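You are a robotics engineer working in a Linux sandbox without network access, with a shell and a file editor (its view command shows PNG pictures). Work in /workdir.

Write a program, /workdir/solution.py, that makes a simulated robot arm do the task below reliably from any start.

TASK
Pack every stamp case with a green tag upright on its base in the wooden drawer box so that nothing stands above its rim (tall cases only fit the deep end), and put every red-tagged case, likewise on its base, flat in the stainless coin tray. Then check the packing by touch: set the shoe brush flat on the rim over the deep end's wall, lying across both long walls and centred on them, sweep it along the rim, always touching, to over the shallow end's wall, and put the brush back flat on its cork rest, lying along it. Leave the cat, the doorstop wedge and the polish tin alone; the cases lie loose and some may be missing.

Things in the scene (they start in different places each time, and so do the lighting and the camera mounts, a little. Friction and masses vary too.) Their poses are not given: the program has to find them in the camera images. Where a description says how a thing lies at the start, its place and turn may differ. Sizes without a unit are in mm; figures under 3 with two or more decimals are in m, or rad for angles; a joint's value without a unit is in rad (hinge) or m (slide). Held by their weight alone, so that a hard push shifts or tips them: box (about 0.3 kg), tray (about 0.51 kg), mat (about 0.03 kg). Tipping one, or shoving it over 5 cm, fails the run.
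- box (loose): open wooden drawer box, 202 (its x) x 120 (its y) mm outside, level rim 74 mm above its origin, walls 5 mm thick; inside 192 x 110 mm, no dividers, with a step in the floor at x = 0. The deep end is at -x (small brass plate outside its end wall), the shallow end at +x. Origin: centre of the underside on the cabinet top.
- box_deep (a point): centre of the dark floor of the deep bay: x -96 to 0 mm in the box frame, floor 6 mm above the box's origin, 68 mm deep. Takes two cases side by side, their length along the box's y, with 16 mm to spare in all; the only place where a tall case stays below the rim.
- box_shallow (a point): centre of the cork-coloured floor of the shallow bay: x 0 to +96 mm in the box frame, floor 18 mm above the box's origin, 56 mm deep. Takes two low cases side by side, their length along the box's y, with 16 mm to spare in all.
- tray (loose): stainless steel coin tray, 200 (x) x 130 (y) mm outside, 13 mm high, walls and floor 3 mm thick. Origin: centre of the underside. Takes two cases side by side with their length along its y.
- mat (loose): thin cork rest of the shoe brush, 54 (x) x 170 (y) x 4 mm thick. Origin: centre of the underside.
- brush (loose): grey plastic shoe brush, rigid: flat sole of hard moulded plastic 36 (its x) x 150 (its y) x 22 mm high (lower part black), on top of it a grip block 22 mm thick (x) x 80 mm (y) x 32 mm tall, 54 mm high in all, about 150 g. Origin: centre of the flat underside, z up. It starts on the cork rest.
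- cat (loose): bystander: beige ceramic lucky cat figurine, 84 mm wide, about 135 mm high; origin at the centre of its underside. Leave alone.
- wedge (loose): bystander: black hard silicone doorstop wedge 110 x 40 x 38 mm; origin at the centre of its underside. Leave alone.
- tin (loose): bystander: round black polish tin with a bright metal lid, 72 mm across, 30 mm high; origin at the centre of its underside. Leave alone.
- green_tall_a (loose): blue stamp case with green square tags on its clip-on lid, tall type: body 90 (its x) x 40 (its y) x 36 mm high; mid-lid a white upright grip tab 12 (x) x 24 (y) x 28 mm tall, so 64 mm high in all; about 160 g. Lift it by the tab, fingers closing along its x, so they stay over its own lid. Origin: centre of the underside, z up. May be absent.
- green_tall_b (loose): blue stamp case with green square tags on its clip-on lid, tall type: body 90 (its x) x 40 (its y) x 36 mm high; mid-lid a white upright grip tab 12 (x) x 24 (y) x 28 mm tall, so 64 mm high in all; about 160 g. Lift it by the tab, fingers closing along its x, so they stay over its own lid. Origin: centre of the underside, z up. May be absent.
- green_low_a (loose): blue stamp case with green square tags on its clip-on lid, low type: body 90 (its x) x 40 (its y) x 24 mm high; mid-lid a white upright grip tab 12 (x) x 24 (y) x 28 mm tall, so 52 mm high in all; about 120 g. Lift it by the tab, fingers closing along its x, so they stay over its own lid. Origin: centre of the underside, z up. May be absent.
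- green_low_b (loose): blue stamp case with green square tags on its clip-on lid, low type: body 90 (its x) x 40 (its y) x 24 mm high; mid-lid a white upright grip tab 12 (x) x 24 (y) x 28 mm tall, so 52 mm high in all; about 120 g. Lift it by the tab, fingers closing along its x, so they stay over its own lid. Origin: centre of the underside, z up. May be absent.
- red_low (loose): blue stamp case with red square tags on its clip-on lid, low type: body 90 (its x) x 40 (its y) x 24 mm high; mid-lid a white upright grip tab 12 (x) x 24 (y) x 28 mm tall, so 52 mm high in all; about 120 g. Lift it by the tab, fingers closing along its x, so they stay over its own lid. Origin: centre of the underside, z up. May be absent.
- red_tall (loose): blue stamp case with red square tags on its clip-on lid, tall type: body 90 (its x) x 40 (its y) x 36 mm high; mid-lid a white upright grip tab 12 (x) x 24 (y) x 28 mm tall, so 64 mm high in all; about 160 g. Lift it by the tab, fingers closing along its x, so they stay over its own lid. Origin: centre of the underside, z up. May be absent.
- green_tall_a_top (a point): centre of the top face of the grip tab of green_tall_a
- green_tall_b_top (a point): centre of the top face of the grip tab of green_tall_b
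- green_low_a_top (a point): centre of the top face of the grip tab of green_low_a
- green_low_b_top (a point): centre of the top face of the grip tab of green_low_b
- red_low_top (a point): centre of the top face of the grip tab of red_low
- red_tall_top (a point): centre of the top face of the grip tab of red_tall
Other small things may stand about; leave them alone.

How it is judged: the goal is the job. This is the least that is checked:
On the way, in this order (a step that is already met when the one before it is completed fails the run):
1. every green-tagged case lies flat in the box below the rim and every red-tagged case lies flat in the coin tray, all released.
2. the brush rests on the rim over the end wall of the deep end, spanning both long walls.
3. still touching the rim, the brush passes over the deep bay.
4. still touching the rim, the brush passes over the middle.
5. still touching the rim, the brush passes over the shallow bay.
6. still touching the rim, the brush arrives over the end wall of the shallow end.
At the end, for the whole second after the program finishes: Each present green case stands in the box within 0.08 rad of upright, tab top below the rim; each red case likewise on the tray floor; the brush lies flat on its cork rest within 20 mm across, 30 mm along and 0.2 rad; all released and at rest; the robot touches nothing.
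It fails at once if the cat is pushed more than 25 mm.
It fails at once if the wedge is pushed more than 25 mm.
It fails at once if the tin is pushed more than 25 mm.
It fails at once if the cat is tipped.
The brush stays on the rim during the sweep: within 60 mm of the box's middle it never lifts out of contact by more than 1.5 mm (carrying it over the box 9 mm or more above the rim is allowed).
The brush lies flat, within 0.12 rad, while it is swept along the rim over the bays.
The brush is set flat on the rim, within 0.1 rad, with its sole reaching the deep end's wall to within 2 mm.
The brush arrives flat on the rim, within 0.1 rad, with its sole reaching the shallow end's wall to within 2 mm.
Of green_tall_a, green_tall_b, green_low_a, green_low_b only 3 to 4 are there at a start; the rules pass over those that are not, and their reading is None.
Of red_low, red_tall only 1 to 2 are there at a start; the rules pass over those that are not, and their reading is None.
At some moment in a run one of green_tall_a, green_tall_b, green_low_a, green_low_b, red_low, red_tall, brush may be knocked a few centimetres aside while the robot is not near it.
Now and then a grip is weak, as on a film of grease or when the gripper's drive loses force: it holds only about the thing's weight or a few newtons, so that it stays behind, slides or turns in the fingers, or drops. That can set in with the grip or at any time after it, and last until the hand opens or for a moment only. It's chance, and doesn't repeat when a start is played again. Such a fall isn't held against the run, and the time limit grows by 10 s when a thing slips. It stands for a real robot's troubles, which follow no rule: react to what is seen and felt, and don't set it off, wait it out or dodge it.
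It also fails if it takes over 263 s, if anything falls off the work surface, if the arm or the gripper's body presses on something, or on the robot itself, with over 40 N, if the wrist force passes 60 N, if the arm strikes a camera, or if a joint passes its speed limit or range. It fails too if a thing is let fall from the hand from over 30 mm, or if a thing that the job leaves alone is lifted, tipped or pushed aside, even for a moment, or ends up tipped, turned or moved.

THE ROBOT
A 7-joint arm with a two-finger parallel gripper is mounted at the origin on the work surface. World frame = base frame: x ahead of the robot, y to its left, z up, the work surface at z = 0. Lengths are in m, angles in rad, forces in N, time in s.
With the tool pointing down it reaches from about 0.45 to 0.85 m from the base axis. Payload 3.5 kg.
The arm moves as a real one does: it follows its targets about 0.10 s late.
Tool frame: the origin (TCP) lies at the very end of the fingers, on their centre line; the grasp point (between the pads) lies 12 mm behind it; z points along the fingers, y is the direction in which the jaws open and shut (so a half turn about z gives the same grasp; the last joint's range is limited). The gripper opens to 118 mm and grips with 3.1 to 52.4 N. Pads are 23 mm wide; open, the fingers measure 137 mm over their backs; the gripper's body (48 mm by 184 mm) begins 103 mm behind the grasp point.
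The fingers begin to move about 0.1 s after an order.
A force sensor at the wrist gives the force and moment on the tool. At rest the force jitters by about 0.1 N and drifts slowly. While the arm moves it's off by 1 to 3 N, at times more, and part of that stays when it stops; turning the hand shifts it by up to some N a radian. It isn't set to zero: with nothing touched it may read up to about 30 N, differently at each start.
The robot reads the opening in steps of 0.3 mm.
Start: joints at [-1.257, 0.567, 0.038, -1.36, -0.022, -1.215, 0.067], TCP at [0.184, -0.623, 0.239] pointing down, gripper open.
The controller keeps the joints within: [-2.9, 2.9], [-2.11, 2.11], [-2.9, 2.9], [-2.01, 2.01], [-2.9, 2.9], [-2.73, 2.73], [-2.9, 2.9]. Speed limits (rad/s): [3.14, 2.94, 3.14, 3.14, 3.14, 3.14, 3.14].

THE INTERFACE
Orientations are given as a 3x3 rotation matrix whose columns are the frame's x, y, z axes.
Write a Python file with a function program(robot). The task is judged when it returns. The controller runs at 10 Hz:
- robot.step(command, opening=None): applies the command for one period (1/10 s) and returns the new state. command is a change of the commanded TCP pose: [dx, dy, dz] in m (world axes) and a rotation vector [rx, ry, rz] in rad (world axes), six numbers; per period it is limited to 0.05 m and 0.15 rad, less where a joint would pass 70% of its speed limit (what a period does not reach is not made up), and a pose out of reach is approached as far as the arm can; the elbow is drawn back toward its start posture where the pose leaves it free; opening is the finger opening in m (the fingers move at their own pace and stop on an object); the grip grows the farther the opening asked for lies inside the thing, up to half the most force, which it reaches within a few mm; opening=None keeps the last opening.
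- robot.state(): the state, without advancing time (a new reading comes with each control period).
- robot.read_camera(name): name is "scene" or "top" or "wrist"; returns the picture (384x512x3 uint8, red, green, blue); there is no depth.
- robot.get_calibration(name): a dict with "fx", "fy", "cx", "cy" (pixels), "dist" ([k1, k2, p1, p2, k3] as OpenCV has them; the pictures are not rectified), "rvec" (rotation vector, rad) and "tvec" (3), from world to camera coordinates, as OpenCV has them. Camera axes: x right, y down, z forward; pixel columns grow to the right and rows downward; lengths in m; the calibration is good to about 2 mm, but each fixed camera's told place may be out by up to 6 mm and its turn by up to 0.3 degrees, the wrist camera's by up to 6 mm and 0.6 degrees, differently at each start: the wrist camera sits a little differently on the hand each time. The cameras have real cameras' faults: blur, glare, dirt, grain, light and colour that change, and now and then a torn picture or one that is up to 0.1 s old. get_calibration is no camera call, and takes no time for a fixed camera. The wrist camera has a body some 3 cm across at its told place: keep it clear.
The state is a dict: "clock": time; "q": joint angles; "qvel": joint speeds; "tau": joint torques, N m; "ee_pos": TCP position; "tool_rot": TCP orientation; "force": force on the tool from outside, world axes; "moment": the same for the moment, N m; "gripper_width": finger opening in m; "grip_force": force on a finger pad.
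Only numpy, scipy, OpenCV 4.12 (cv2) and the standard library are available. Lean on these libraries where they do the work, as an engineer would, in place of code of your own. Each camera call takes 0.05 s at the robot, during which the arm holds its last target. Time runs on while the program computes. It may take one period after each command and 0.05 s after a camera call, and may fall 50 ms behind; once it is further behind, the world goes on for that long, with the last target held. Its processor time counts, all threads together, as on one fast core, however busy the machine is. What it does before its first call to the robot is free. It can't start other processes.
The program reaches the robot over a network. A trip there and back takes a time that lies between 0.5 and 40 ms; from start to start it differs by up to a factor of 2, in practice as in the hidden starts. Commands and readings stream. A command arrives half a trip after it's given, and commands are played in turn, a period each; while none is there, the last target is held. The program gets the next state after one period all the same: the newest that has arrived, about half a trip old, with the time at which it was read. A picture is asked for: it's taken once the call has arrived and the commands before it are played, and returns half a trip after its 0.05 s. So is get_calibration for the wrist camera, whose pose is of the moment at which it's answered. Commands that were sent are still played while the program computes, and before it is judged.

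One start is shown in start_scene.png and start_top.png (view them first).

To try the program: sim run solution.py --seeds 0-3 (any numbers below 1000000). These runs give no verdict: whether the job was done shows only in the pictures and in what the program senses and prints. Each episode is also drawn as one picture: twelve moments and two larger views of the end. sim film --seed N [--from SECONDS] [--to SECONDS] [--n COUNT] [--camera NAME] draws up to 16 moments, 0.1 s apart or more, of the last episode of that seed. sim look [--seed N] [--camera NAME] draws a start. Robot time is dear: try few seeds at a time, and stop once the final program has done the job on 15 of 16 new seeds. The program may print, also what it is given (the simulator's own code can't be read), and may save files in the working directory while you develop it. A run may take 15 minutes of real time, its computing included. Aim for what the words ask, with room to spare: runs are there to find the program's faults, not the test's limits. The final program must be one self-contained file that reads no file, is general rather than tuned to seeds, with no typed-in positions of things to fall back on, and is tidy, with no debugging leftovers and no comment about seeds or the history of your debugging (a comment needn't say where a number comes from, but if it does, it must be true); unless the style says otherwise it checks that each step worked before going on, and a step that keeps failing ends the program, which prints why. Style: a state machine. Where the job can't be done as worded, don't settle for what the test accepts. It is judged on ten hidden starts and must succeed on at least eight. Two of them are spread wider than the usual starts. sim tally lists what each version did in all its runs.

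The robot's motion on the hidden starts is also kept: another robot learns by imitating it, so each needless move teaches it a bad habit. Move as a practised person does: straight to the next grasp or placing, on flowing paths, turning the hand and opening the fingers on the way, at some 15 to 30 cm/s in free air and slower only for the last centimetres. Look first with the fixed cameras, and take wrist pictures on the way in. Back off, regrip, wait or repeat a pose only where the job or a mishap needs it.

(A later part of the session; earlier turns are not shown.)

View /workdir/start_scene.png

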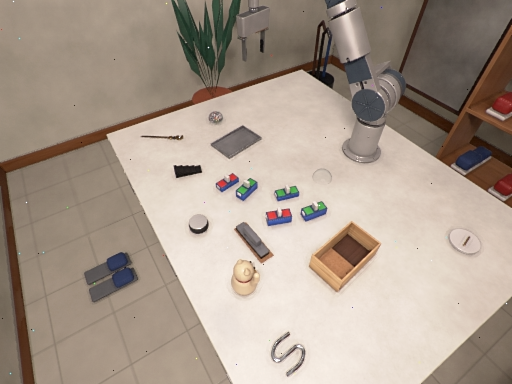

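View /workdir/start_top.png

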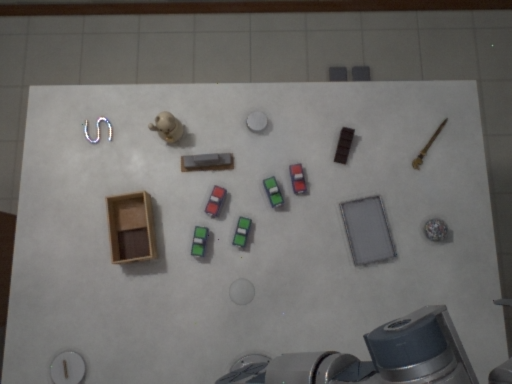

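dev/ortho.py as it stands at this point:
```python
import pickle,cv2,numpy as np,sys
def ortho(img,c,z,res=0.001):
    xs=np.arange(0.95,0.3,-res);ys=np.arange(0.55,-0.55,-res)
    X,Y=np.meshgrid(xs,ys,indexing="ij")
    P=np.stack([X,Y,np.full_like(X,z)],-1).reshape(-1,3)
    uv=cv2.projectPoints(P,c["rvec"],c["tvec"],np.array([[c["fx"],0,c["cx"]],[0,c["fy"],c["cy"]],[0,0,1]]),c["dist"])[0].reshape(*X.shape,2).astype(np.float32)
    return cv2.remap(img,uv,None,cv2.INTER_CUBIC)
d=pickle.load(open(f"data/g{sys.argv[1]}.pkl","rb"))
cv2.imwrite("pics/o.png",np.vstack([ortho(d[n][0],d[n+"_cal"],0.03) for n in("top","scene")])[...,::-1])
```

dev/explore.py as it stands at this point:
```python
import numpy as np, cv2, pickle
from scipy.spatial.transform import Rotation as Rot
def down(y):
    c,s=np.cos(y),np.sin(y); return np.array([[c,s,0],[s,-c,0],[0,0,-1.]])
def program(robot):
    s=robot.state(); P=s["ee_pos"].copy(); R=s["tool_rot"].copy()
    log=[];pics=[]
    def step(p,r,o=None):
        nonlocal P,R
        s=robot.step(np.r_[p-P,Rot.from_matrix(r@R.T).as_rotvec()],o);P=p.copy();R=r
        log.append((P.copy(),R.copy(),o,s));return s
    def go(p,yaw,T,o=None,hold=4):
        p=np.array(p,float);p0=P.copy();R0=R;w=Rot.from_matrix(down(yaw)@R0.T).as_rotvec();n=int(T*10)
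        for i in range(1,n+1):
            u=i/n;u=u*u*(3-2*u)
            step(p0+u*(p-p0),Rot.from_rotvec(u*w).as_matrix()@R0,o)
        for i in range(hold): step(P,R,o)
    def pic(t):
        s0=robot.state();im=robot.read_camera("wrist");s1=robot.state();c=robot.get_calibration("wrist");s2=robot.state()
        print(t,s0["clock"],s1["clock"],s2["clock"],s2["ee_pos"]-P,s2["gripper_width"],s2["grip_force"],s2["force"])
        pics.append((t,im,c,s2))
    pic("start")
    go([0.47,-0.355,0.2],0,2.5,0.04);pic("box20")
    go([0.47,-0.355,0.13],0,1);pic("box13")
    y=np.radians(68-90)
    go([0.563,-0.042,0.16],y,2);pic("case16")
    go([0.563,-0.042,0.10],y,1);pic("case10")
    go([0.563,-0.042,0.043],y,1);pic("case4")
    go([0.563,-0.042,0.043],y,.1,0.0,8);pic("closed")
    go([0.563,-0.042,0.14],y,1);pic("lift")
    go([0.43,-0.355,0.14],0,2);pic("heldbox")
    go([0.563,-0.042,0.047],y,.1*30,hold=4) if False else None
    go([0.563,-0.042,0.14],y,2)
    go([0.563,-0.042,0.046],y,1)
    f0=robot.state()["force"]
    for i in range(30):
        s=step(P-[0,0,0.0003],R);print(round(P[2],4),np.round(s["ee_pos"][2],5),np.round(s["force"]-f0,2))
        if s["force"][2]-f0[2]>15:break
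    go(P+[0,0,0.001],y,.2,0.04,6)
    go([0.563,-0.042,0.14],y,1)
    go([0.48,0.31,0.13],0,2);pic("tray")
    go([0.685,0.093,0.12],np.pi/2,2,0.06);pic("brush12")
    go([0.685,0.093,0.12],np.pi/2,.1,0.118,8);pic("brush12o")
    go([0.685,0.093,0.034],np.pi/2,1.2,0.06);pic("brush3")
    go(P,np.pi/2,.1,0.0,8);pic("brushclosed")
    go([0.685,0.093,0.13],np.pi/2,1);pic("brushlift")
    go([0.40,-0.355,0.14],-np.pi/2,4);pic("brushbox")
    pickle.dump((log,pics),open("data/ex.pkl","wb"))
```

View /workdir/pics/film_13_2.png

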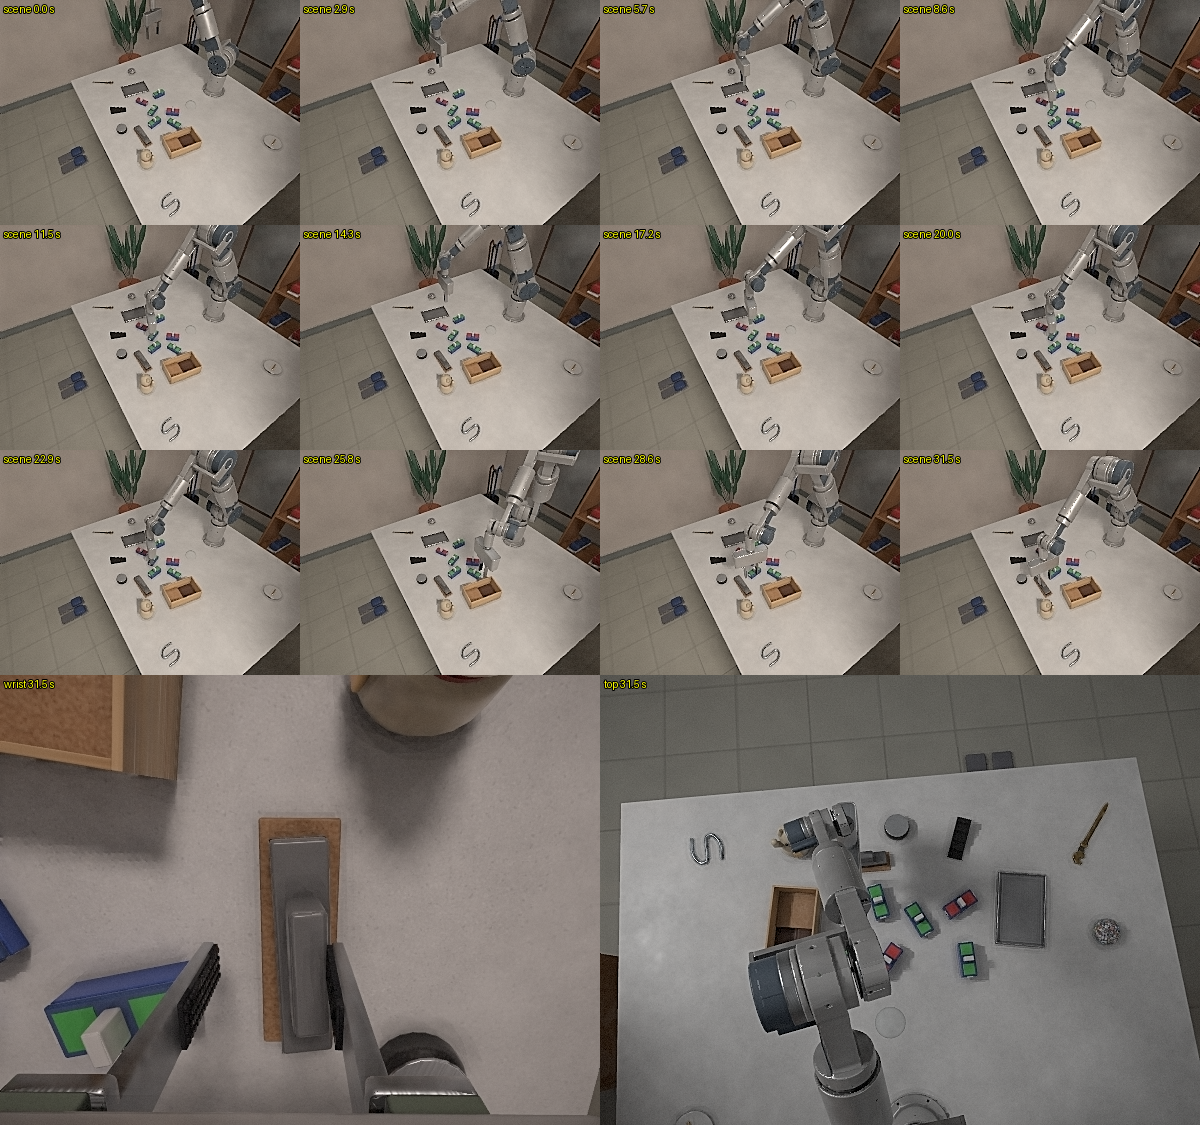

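```bash
cd /workdir; python3 dev/ortho.py 4
```

View /workdir/pics/o.png

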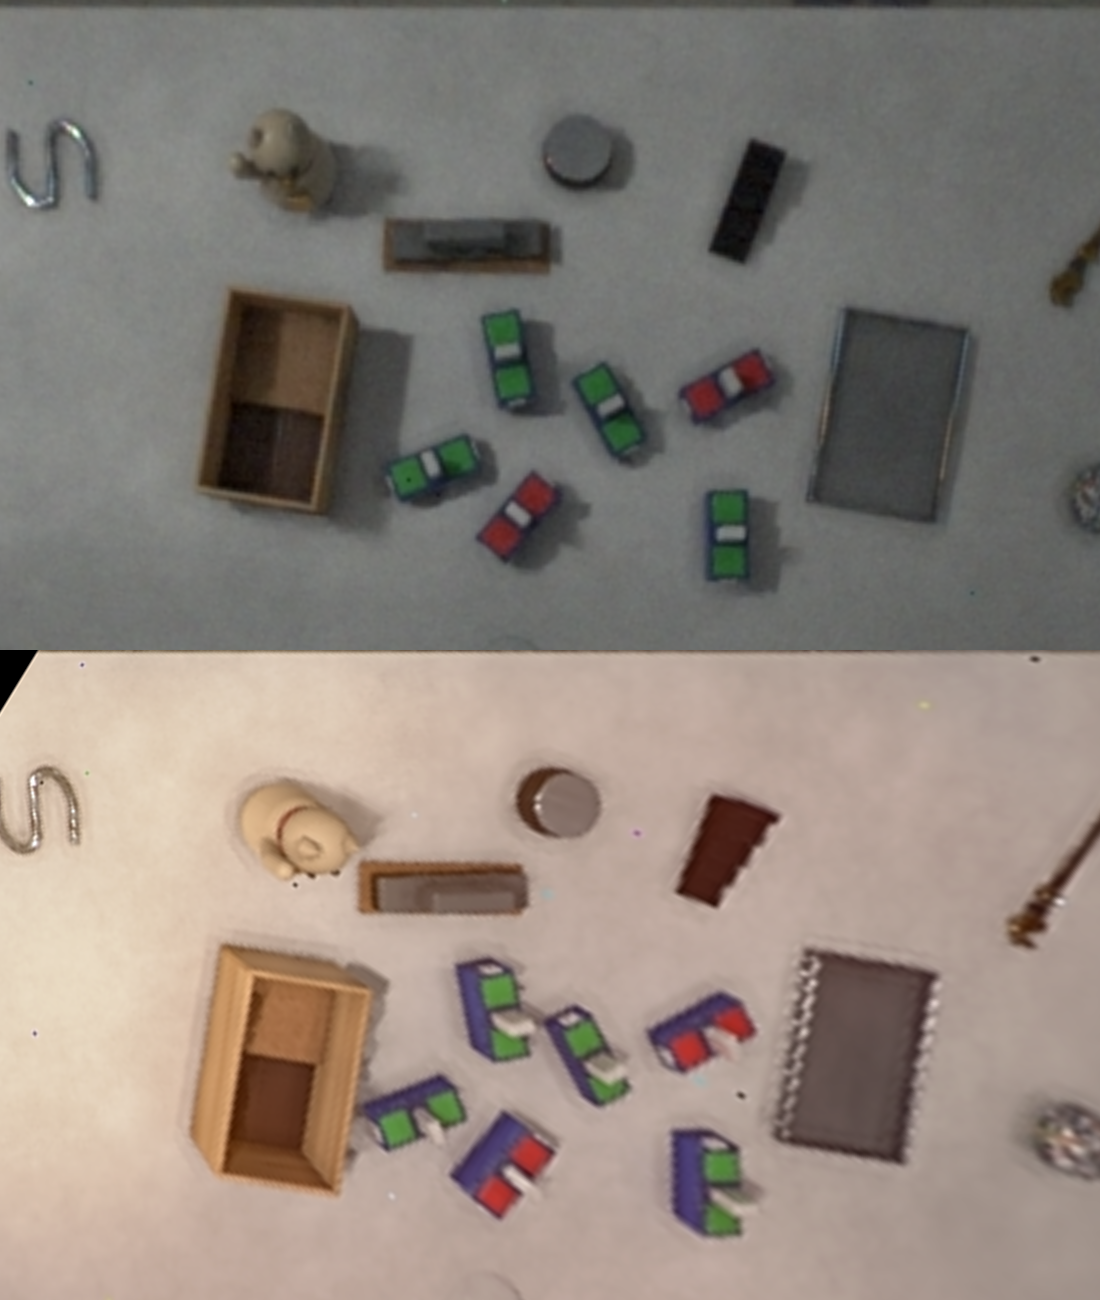

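```bash
cd /workdir; python3 - <<'E'
s=open("dev/explore.py").read()
a=s.index('    pic("start")')
s=s[:a]+'''    pic("start")
    go([0.535,-0.335,0.13],0,2.5,0.04);pic("tray")
    y=np.radians(28-90);cx,cy=0.541,-0.055
    go([cx,cy,0.16],y,2);pic("case16")
    go([cx,cy,0.10],y,1);pic("case10")
    go([cx,cy,0.043],y,1);pic("case4")
    go([cx,cy,0.043],y,.1,0.0,8);pic("closed")
    go([cx,cy,0.14],y,1);pic("lift")
    go([0.50,0.278,0.14],-.15,2);pic("heldbox")
    go([0.62,0.26,0.14],-.15,1);pic("heldbox2")
    go([cx,cy,0.14],y,2)
    go([cx,cy,0.045],y,1)
    f0=robot.state()["force"]
    for i in range(30):
        s=step(P-[0,0,0.0003],R);print(round(P[2],4),np.round(s["ee_pos"][2],5),np.round(s["force"]-f0,2))
        if s["force"][2]-f0[2]>15:break
    go(P+[0,0,0.001],y,.2,0.04,6)
    go([cx,cy,0.14],y,1)
    go([0.706,0.088,0.12],-np.pi/2,2,0.06);pic("brush12")
    go([0.706,0.088,0.034],-np.pi/2,1.2,0.06);pic("brush3")
    go(P,-np.pi/2,.1,0.0,8);pic("brushclosed")
    go([0.706,0.088,0.12],-np.pi/2,1);pic("brushlift")
    go([0.452,0.285,0.12],-np.pi/2-.15,2);pic("brushbox")
    pickle.dump((log,pics),open("data/ex.pkl","wb"))
    go([0.452,0.285,0.108],-np.pi/2-.15,1)
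    f0=robot.state()["force"]
    for i in range(40):
        s=step(P-[0,0,0.0003],R);print(round(P[2],4),np.round(s["ee_pos"][2],5),np.round(s["force"]-f0,2))
        if s["force"][2]-f0[2]>3:break
    p0=P.copy()
    for i in range(45):
        s=step(P+0.004*np.array([np.cos(.15),-np.sin(.15),0]),R);print(np.round(s["ee_pos"]-P,5),np.round(s["force"]-f0,2),np.round(s["moment"],3))
    pic("end")
    pickle.dump((log,pics),open("data/ex.pkl","wb"))
'''
open("dev/explore.py","w").write(s)
E
sim run dev/explore.py --seeds 2; python3 - <<'E'
import pickle,cv2,numpy as np
log,pics=pickle.load(open("/workdir/data/ex.pkl","rb"))
ims=[p[1][...,::-1] for p in pics];ims+=[ims[0]*0]*(-len(ims)%3)
cv2.imwrite("/workdir/pics/w.png",np.vstack([np.hstack(ims[k:k+3]) for k in range(0,len(ims),3)]))
E
```

View /workdir/pics/w.png

```text
seed 2: ran (41.58 s)
  peaks (forces smoothed over 0.04 s; joint_speed as a share of its limit): {'wrist_N': 32.57, 'joint_speed': 0.33}
  printed:
    start 0.0 0.075 0.1083 [-9.63123866e-06  4.23476215e-06 -4.13696427e-06] 0.117936 0.0 [ -0.60812457  -5.62783323 -21.47933083]
    tray 3.0083 3.1083 3.1417 [-0.00015488 -0.00046107  0.00086178] 0.039984 0.0 [ -0.67190327  -5.18563668 -21.5445095 ]
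    case16 5.5417 5.6417 5.675 [0.00027839 0.0005578  0.00094221] 0.039984 0.0 [ -0.4722268   -5.56008421 -21.49548957]
    case10 7.075 7.1667 7.2 [-9.22260258e-05 -1.52266763e-04  4.14838324e-04] 0.039984 0.0 [ -0.43942594  -5.6562433  -21.33025914]
    case4 8.6 8.6917 8.7333 [-1.96088024e-06 -2.31007806e-04  5.93475561e-04] 0.039984 0.0 [ -0.47359095  -5.52988619 -21.50723493]
    closed 9.6333 9.725 9.7667 [ 7.43271267e-07 -3.20689850e-05  5.13995659e-04] 0.01176 26.13876521587372 [ -0.24594191  -4.34040687 -16.017657  ]
    lift 11.1667 11.2583 11.3 [-0.00019383 -0.00068402  0.00076661] 0.01176 26.13581657409668 [ -0.53591528  -5.57316205 -22.86215165]
    heldbox 13.7 13.7917 13.8333 [ 0.00013881 -0.00025589  0.00078761] 0.01176 26.135352551937103 [ -0.49075913  -5.07411022 -22.74281732]
    heldbox2 15.2333 15.325 15.3667 [ 0.00076994 -0.00084608  0.00096883] 0.01176 26.13553762435913 [ -0.82120168  -4.6517791  -22.55923852]
    0.0447 0.04539 [ 0.01 -0.05 -0.1 ]
    0.0444 0.04526 [ 0.11  0.01 -0.11]
    0.0441 0.04493 [ 0.12 -0.01 -0.1 ]
    0.0438 0.04484 [ 0.08 -0.   -0.24]
    0.0435 0.04474 [ 0.08 -0.09 -0.09]
    0.0432 0.04466 [ 0.12 -0.05 -0.06]
    0.0429 0.04458 [-0.    0.09 -0.2 ]
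    0.0426 0.04448 [ 0.02  0.02 -0.3 ]
    0.0423 0.04415 [0.13 0.01 0.02]
    0.042 0.04352 [-0.82  0.95  8.26]
    0.0417 0.0435 [-2.1   1.6  12.73]
    0.0414 0.04348 [-2.15  1.48 14.55]
    0.0411 0.04348 [-2.47  1.68 16.74]
    brush12 25.0667 25.1583 25.2 [ 0.00085907  0.00171015 -0.00037674] 0.060143999999999996 0.0 [ -0.53635876  -5.65739661 -21.65085536]
    brush3 26.8 26.9 26.9333 [-0.00044446 -0.00032967 -0.00057816] 0.060143999999999996 0.0 [ -0.8193222   -5.89726187 -21.43439616]
    brushclosed 27.8333 27.9333 27.9667 [ 0.00013685 -0.00024644  0.00071217] 0.022175999999999998 25.78014850616455 [ -0.70782836  -5.72684841 -23.06029085]
    brushlift 29.3667 29.4667 29.5 [ 0.00027887 -0.00022426  0.00064161] 0.022175999999999998 25.78023612499237 [ -0.64935104  -5.75400496 -23.33335355]
    brushbox 31.9 31.9917 32.025 [ 1.56608396e-05 -2.63624975e-04  8.16407820e-04] 0.022175999999999998 25.779899060726166 [ -0.7307663   -5.656132   -23.22746358]
    0.1077 0.10886 [-0.16 -0.12  0.01]
    0.1074 0.1088 [-0.1  -0.03 -0.02]
    0.1071 0.10868 [-0.04 -0.06  0.03]
    0.1068 0.10801 [-0.16  0.1   0.03]
    0.1065 0.10744 [-0.18 -0.05 -0.13]
    0.1062 0.10722 [ 0.02 -0.1   0.01]
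    0.1059 0.10699 [0.02 0.   0.14]
    0.1056 0.10673 [ 0.03  0.   -0.03]
    0.1053 0.10643 [ 0.03 -0.02  0.05]
    0.105 0.10613 [-0.06 -0.06  0.09]
    0.1047 0.10583 [ 0.07 -0.06 -0.01]
    0.1044 0.10555 [-0.01  0.03 -0.06]
    0.1041 0.10524 [ 0.12 -0.06  0.01]
    0.1038 0.10495 [ 0.09 -0.05 -0.11]
    0.1035 0.10464 [-0.08 -0.11 -0.09]
    0.1032 0.10435 [-0.14 -0.03 -0.16]
    0.1029 0.10405 [-0.08 -0.03 -0.22]
    0.1026 0.10374 [ 0.08 -0.03 -0.07]
    0.1023 0.10344 [ 0.01 -0.02 -0.1 ]
    0.102 0.10315 [-0.07 -0.01 -0.08]
    0.1017 0.10288 [-0.26 -0.17  1.31]
    0.1014 0.10284 [-0.92 -0.47  5.44]
    [-0.00386  0.00024  0.00139] [-2.59  0.23 12.07] [0.183 0.355 0.086]
    [-0.00688  0.0004   0.00124] [-5.85  1.65 33.18] [0.455 1.09  0.215]
    [-0.00698  0.00071  0.00123] [-6.    1.39 32.  ] [0.235 1.122 0.102]
    [-0.00707  0.00075  0.00123] [-6.85  1.38 33.61] [0.163 1.227 0.079]
    [-0.00718  0.00087  0.00123] [-6.96  1.29 32.87] [0.1   1.197 0.068]
    [-0.00731  0.00102  0.00121] [-6.5   1.34 33.36] [0.101 1.106 0.109]
    [-0.00748  0.00119  0.0012 ] [-7.11  1.25 33.41] [0.049 1.189 0.062]
    [-0.00762  0.00135  0.0012 ] [-7.07  0.85 32.82] [0.007 1.178 0.056]
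    [-0.00775  0.00157  0.00119] [-6.84  1.08 33.39] [-0.003  1.182  0.06 ]
    [-0.00786  0.0017   0.0012 ] [-6.98  1.06 32.71] [1.000e-03 1.157e+00 5.000e-02]
    [-0.00777  0.00164  0.00117] [-7.01  1.09 32.94] [0.008 1.163 0.054]
    [-0.00777  0.00167  0.00119] [-6.69  1.27 32.6 ] [-0.003  1.143  0.051]
    [-0.00776  0.00166  0.00118] [-6.82  0.94 32.41] [-0.016  1.136  0.051]
    [-0.00775  0.00167  0.00118] [-6.66  1.27 32.28] [-0.008  1.124  0.048]
    [-0.00775  0.0017   0.00118] [-6.2   1.08 32.09] [-0.017  1.128  0.049]
    [-0.00774  0.00171  0.00118] [-6.59  0.92 31.35] [-0.021  1.097  0.054]
    [-0.00773  0.00173  0.00118] [-6.43  1.18 31.76] [-0.01   1.098  0.055]
    [-0.00772  0.00174  0.00118] [-6.88  1.27 31.38] [-0.027  1.089  0.055]
    [-0.00771  0.00174  0.00118] [-6.68  0.99 31.29] [-0.023  1.097  0.057]
    [-0.0077   0.00177  0.00117] [-6.47  0.74 31.26] [-0.029  1.08   0.058]
    [-0.00769  0.00177  0.00116] [-6.73  0.95 30.5 ] [-0.029  1.07   0.064]
    [-0.00768  0.00179  0.00118] [-6.08  0.96 30.61] [-0.032  1.064  0.068]
    [-0.00769  0.00181  0.00116] [-6.58  0.66 30.63] [-0.036  1.046  0.057]
    [-0.00767  0.00181  0.00116] [-6.38  0.67 30.48] [-0.035  1.04   0.059]
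    [-0.00764  0.00181  0.00117] [-6.13  0.82 29.87] [-0.036  1.029  0.069]
    [-0.00792  0.00187  0.00117] [-7.29  0.88 30.85] [-0.011  1.214  0.064]
    [-0.00793  0.00191  0.00116] [-7.23  1.1  30.43] [-0.012  1.181  0.054]
    [-0.00791  0.00194  0.00116] [-6.84  0.67 30.15] [-0.021  1.18   0.067]
    [-0.0079   0.00195  0.00116] [-6.86  1.13 29.79] [-0.019  1.171  0.064]
    [-0.00788  0.00198  0.00116] [-6.55  0.98 29.53] [-0.023  1.158  0.064]
    [-0.00787  0.002    0.00115] [-7.14  0.94 29.47] [-0.026  1.153  0.061]
    [-0.00787  0.00201  0.00115] [-6.78  1.03 28.94] [-0.043  1.144  0.059]
    [-0.00784  0.00203  0.00116] [-6.75  0.57 29.12] [-0.031  1.128  0.061]
    [-0.00783  0.00204  0.00116] [-6.6   0.87 29.18] [-0.035  1.137  0.058]
    [-0.00782  0.00206  0.00116] [-6.4   1.12 28.49] [-0.042  1.106  0.051]
    [-0.00779  0.00207  0.00115] [-6.65  0.97 28.55] [-0.04   1.111  0.061]
    [-0.00778  0.00209  0.00116] [-6.59  0.69 28.34] [-0.038  1.087  0.059]
    [-0.00777  0.00211  0.00114] [-6.27  0.91 28.22] [-0.041  1.089  0.057]
    [-0.00776  0.00212  0.00115] [-6.47  1.01 27.97] [-0.043  1.072  0.053]
    [-0.00774  0.00213  0.00115] [-6.49  0.88 27.91] [-0.052  1.067  0.061]
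    [-0.00773  0.00214  0.00114] [-6.26  0.96 27.66] [-0.053  1.059  0.049]
    [-0.00771  0.00218  0.00115] [-6.44  1.03 27.54] [-0.067  1.045  0.065]
    [-0.00768  0.00218  0.00114] [-6.57  0.92 27.5 ] [-0.043  1.026  0.068]
    [-0.00768  0.00222  0.00114] [-6.53  0.79 27.4 ] [-0.049  1.028  0.059]
    [-0.00766  0.00224  0.00115] [-6.27  0.79 26.97] [-0.051  1.015  0.054]
    end 40.125 40.2167 40.2583 [-0.00278673  0.00151122  0.00111751] 0.02184 26.173773407936096 [-7.13100689 -4.72270989  7.05264807]
seed 2 drawn, picture: /workdir/pics/film_14_2.png
1 run
```

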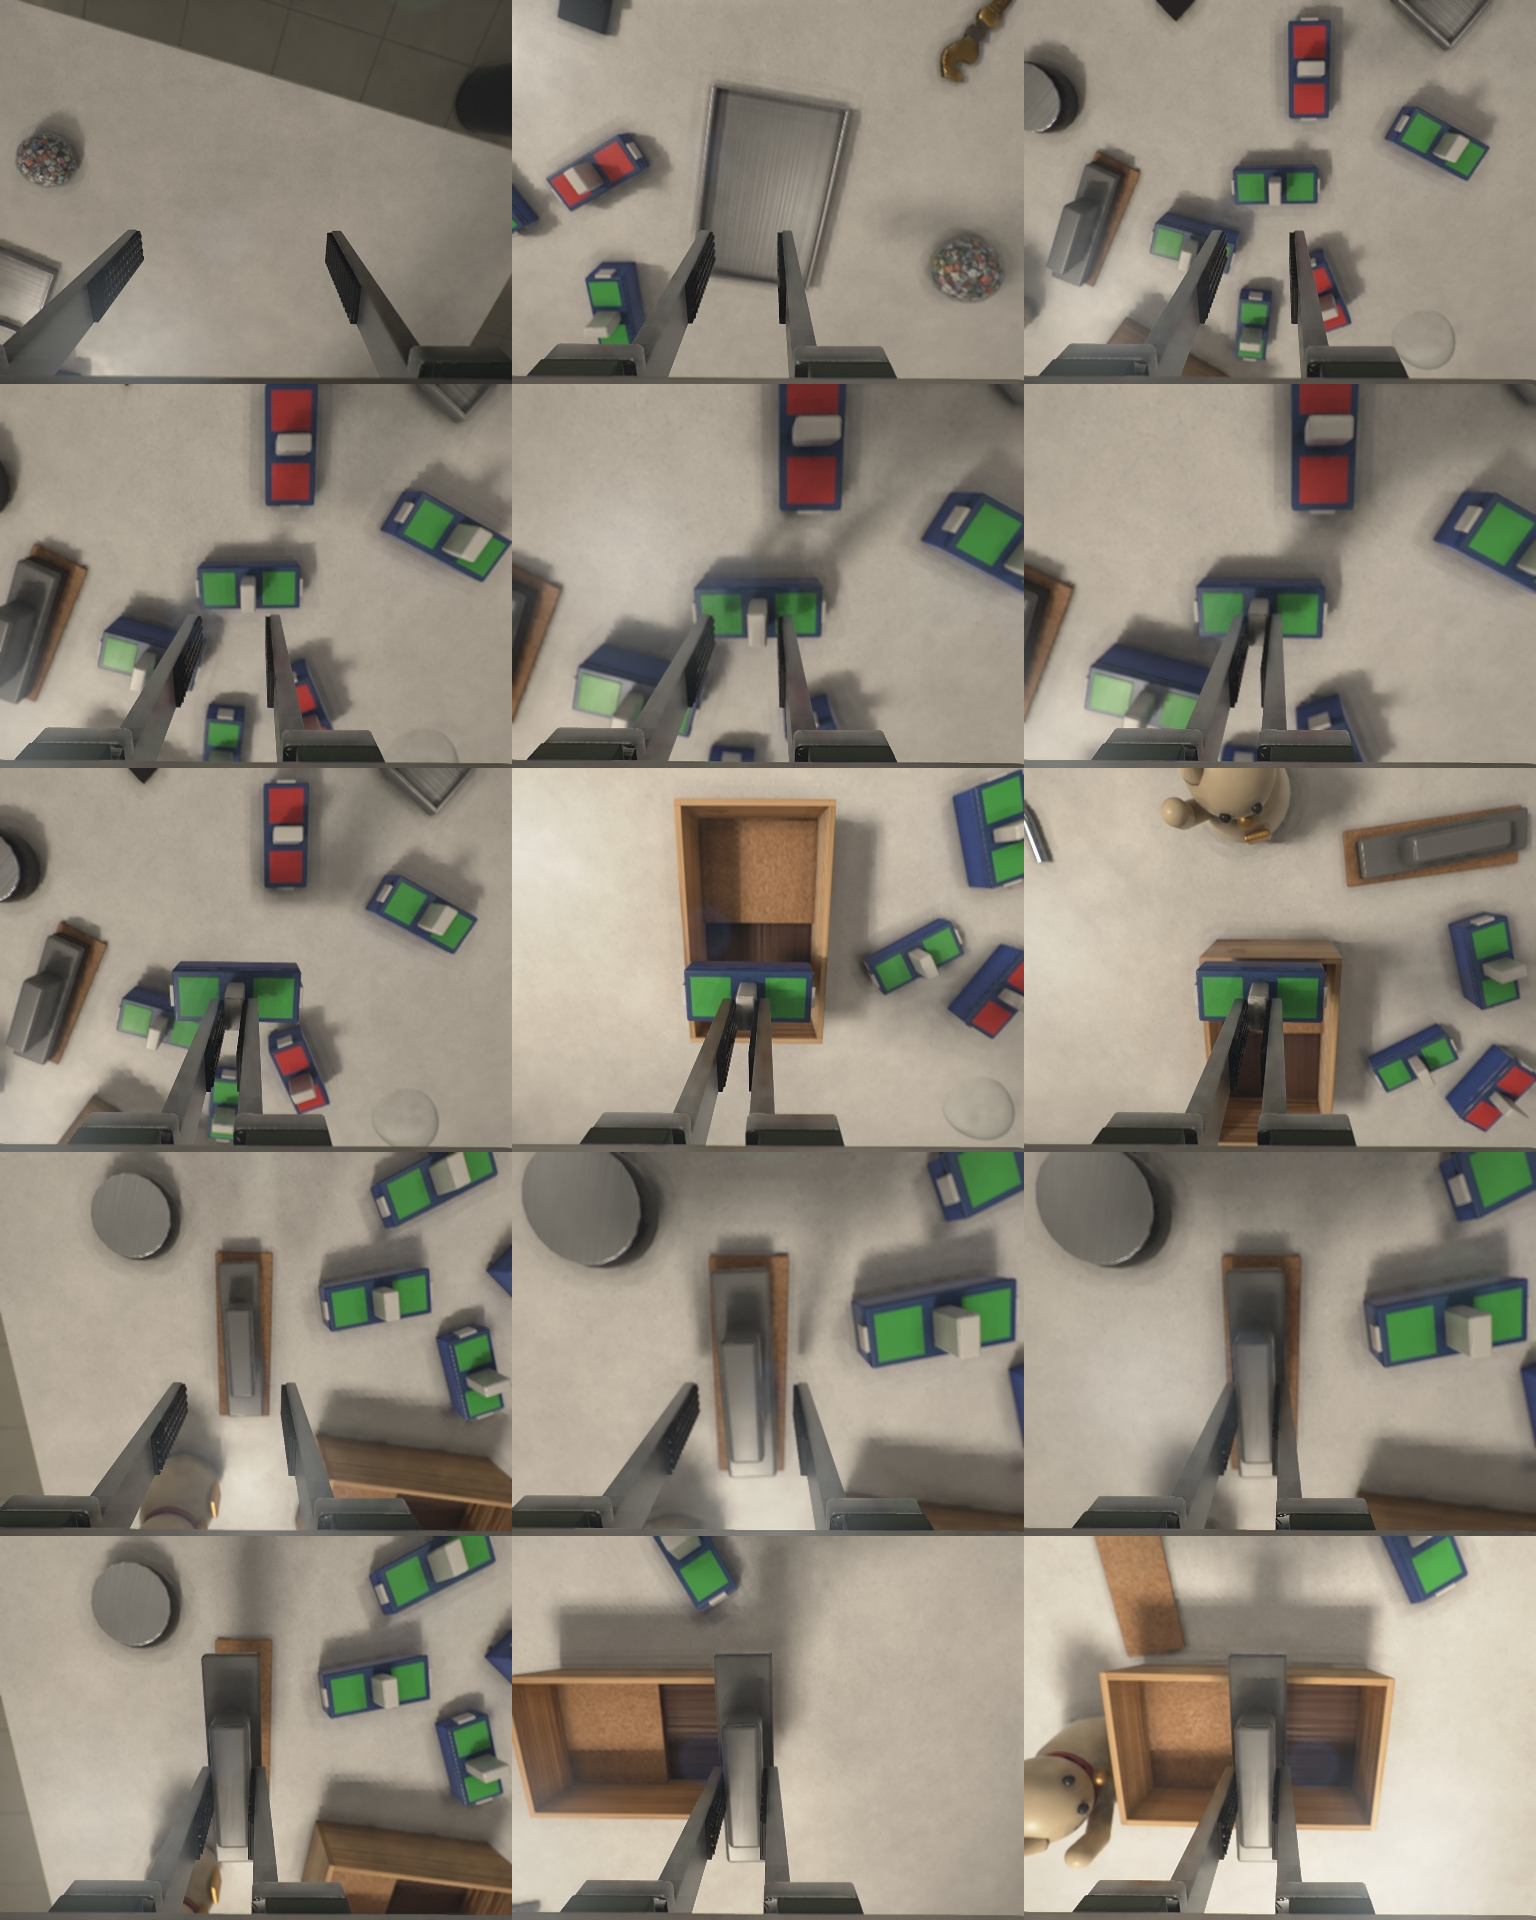

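```bash
cd /workdir; python3 - <<'E'
import pickle,cv2,numpy as np
log,pics=pickle.load(open("/workdir/data/ex.pkl","rb"))
D={p[0]:p[1] for p in pics}
def c(n,x,y,w=192,h=144,k=4): return cv2.resize(D[n][y:y+h,x:x+w],None,fx=k,fy=k,interpolation=cv2.INTER_CUBIC)[...,::-1]
cv2.imwrite("pics/w.png",np.vstack([np.hstack([c("start",0,220),c("start",300,220)]),np.hstack([c("case10",200,0),c("case10",320,80)]),np.hstack([c("heldbox",140,170),c("heldbox2",320,10)]),np.hstack([c("tray",170,70),c("tray",170,170)])]))
ims=[pickle.load(open(f"data/g{i}.pkl","rb"))["wrist"][0][192:,:,::-1] for i in range(12)]
cv2.imwrite(f"pics/all_w.png",np.vstack([np.hstack(ims[k*3:k*3+3]) for k in range(4)]))
for i in range(0,50): print(np.round(log[i][0],4),np.round(log[i][3]["ee_pos"]-log[i][0],4),log[i][3]["clock"],log[i][3]["gripper_width"])
E
```

View /workdir/pics/w.png

View /workdir/pics/all_w.png

```text
[ 0.1855 -0.6218  0.2373] [-0.0016 -0.0013  0.0005] 0.2083 0.117936
[ 0.1902 -0.6179  0.2358] [-0.0064 -0.0052  0.002 ] 0.3083 0.111552
[ 0.1978 -0.6117  0.2335] [-0.0122 -0.009   0.0025] 0.4083 0.091056
[ 0.2079 -0.6034  0.2304] [-0.0155 -0.0115  0.0034] 0.5083 0.067872
[ 0.2204 -0.5932  0.2265] [-0.0172 -0.0137  0.005 ] 0.6083 0.046368
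[ 0.2348 -0.5813  0.2221] [-0.0191 -0.0157  0.0064] 0.7083 0.040656
[ 0.251  -0.568   0.2171] [-0.0211 -0.0176  0.0073] 0.8083 0.039984
[ 0.2687 -0.5535  0.2117] [-0.0229 -0.0192  0.0079] 0.9083 0.039984
[ 0.2876 -0.538   0.2059] [-0.0245 -0.0205  0.0085] 1.0083 0.039984
[ 0.3075 -0.5217  0.1998] [-0.0258 -0.0216  0.0089] 1.1083 0.039984
[ 0.328  -0.5049  0.1935] [-0.0268 -0.0224  0.0092] 1.2083 0.039984
[ 0.3489 -0.4877  0.1871] [-0.0275 -0.0229  0.0094] 1.3083 0.039984
[ 0.37   -0.4704  0.1806] [-0.0277 -0.0231  0.0096] 1.4083 0.039984
[ 0.3909 -0.4533  0.1742] [-0.0276 -0.023   0.0104] 1.5083 0.039984
[ 0.4114 -0.4364  0.1679] [-0.027  -0.0229  0.0126] 1.6083 0.039984
[ 0.4312 -0.4202  0.1618] [-0.0259 -0.0224  0.0136] 1.7083 0.039984
[ 0.4501 -0.4046  0.156 ] [-0.0248 -0.0213  0.0132] 1.8083 0.039984
[ 0.4678 -0.3901  0.1506] [-0.0232 -0.0199  0.0126] 1.9083 0.039984
[ 0.484  -0.3768  0.1456] [-0.0221 -0.0176  0.0114] 2.0083 0.039984
[ 0.4985 -0.365   0.1412] [-0.0219 -0.0141  0.0087] 2.1083 0.039984
[ 0.5109 -0.3548  0.1374] [-0.0195 -0.0121  0.0065] 2.2083 0.039984
[ 0.521  -0.3465  0.1343] [-0.0156 -0.0106  0.0051] 2.3083 0.039984
[ 0.5286 -0.3402  0.132 ] [-0.0117 -0.0084  0.0039] 2.4083 0.039984
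[ 0.5334 -0.3363  0.1305] [-0.0076 -0.0055  0.0027] 2.5083 0.039984
[ 0.535 -0.335  0.13 ] [-0.0024 -0.0012  0.0015] 2.6083 0.039984
[ 0.535 -0.335  0.13 ] [0.0016 0.0017 0.0008] 2.7083 0.039984
[ 0.535 -0.335  0.13 ] [0.0011 0.0005 0.0009] 2.8083 0.039984
[ 0.535 -0.335  0.13 ] [ 0.0002 -0.0005  0.001 ] 2.9083 0.039984
[ 0.535 -0.335  0.13 ] [-0.0001 -0.0006  0.001 ] 3.0083 0.039984
[ 0.535  -0.333   0.1302] [-0.0002 -0.0023  0.0005] 3.2417 0.039984
[ 0.5352 -0.3272  0.1308] [ 0.0002 -0.0069 -0.0002] 3.3417 0.039984
[ 0.5354 -0.318   0.1318] [ 0.0012 -0.0128 -0.0012] 3.4417 0.039984
[ 0.5356 -0.3059  0.1331] [ 0.0025 -0.0176 -0.0024] 3.5417 0.039984
[ 0.5359 -0.2912  0.1347] [ 0.0025 -0.021  -0.0029] 3.6417 0.039984
[ 0.5363 -0.2745  0.1365] [ 0.0026 -0.0239 -0.003 ] 3.7417 0.039984
[ 0.5367 -0.2561  0.1385] [ 0.0027 -0.0263 -0.0031] 3.8417 0.039984
[ 0.5371 -0.2364  0.1406] [ 0.0028 -0.0281 -0.0032] 3.9417 0.039984
[ 0.5376 -0.2159  0.1428] [ 0.0029 -0.0292 -0.0033] 4.0417 0.039984
[ 0.538 -0.195  0.145] [ 0.003  -0.0298 -0.0033] 4.1417 0.039984
[ 0.5384 -0.1741  0.1472] [ 0.0031 -0.0298 -0.0032] 4.2417 0.039984
[ 0.5389 -0.1536  0.1494] [ 0.0031 -0.0293 -0.0031] 4.3417 0.039984
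[ 0.5393 -0.1339  0.1515] [ 0.0032 -0.0281 -0.0029] 4.4417 0.039984
[ 0.5397 -0.1155  0.1535] [ 0.0033 -0.0264 -0.0027] 4.5417 0.039984
[ 0.5401 -0.0988  0.1553] [ 0.0036 -0.0241 -0.0025] 4.6417 0.039984
[ 0.5404 -0.0841  0.1569] [ 0.0041 -0.0212 -0.0021] 4.7417 0.039984
[ 0.5406 -0.072   0.1582] [ 0.0047 -0.0179 -0.0018] 4.8417 0.039984
[ 0.5408 -0.0628  0.1592] [ 0.0055 -0.0139 -0.0014] 4.9417 0.039984
[ 0.541  -0.057   0.1598] [ 0.0061 -0.0093 -0.0009] 5.0417 0.039984
[ 0.541 -0.055  0.16 ] [ 0.0066 -0.0042 -0.0003] 5.1417 0.039984
[ 0.541 -0.055  0.16 ] [ 0.0048 -0.0006 -0.0001] 5.2417 0.039984
```

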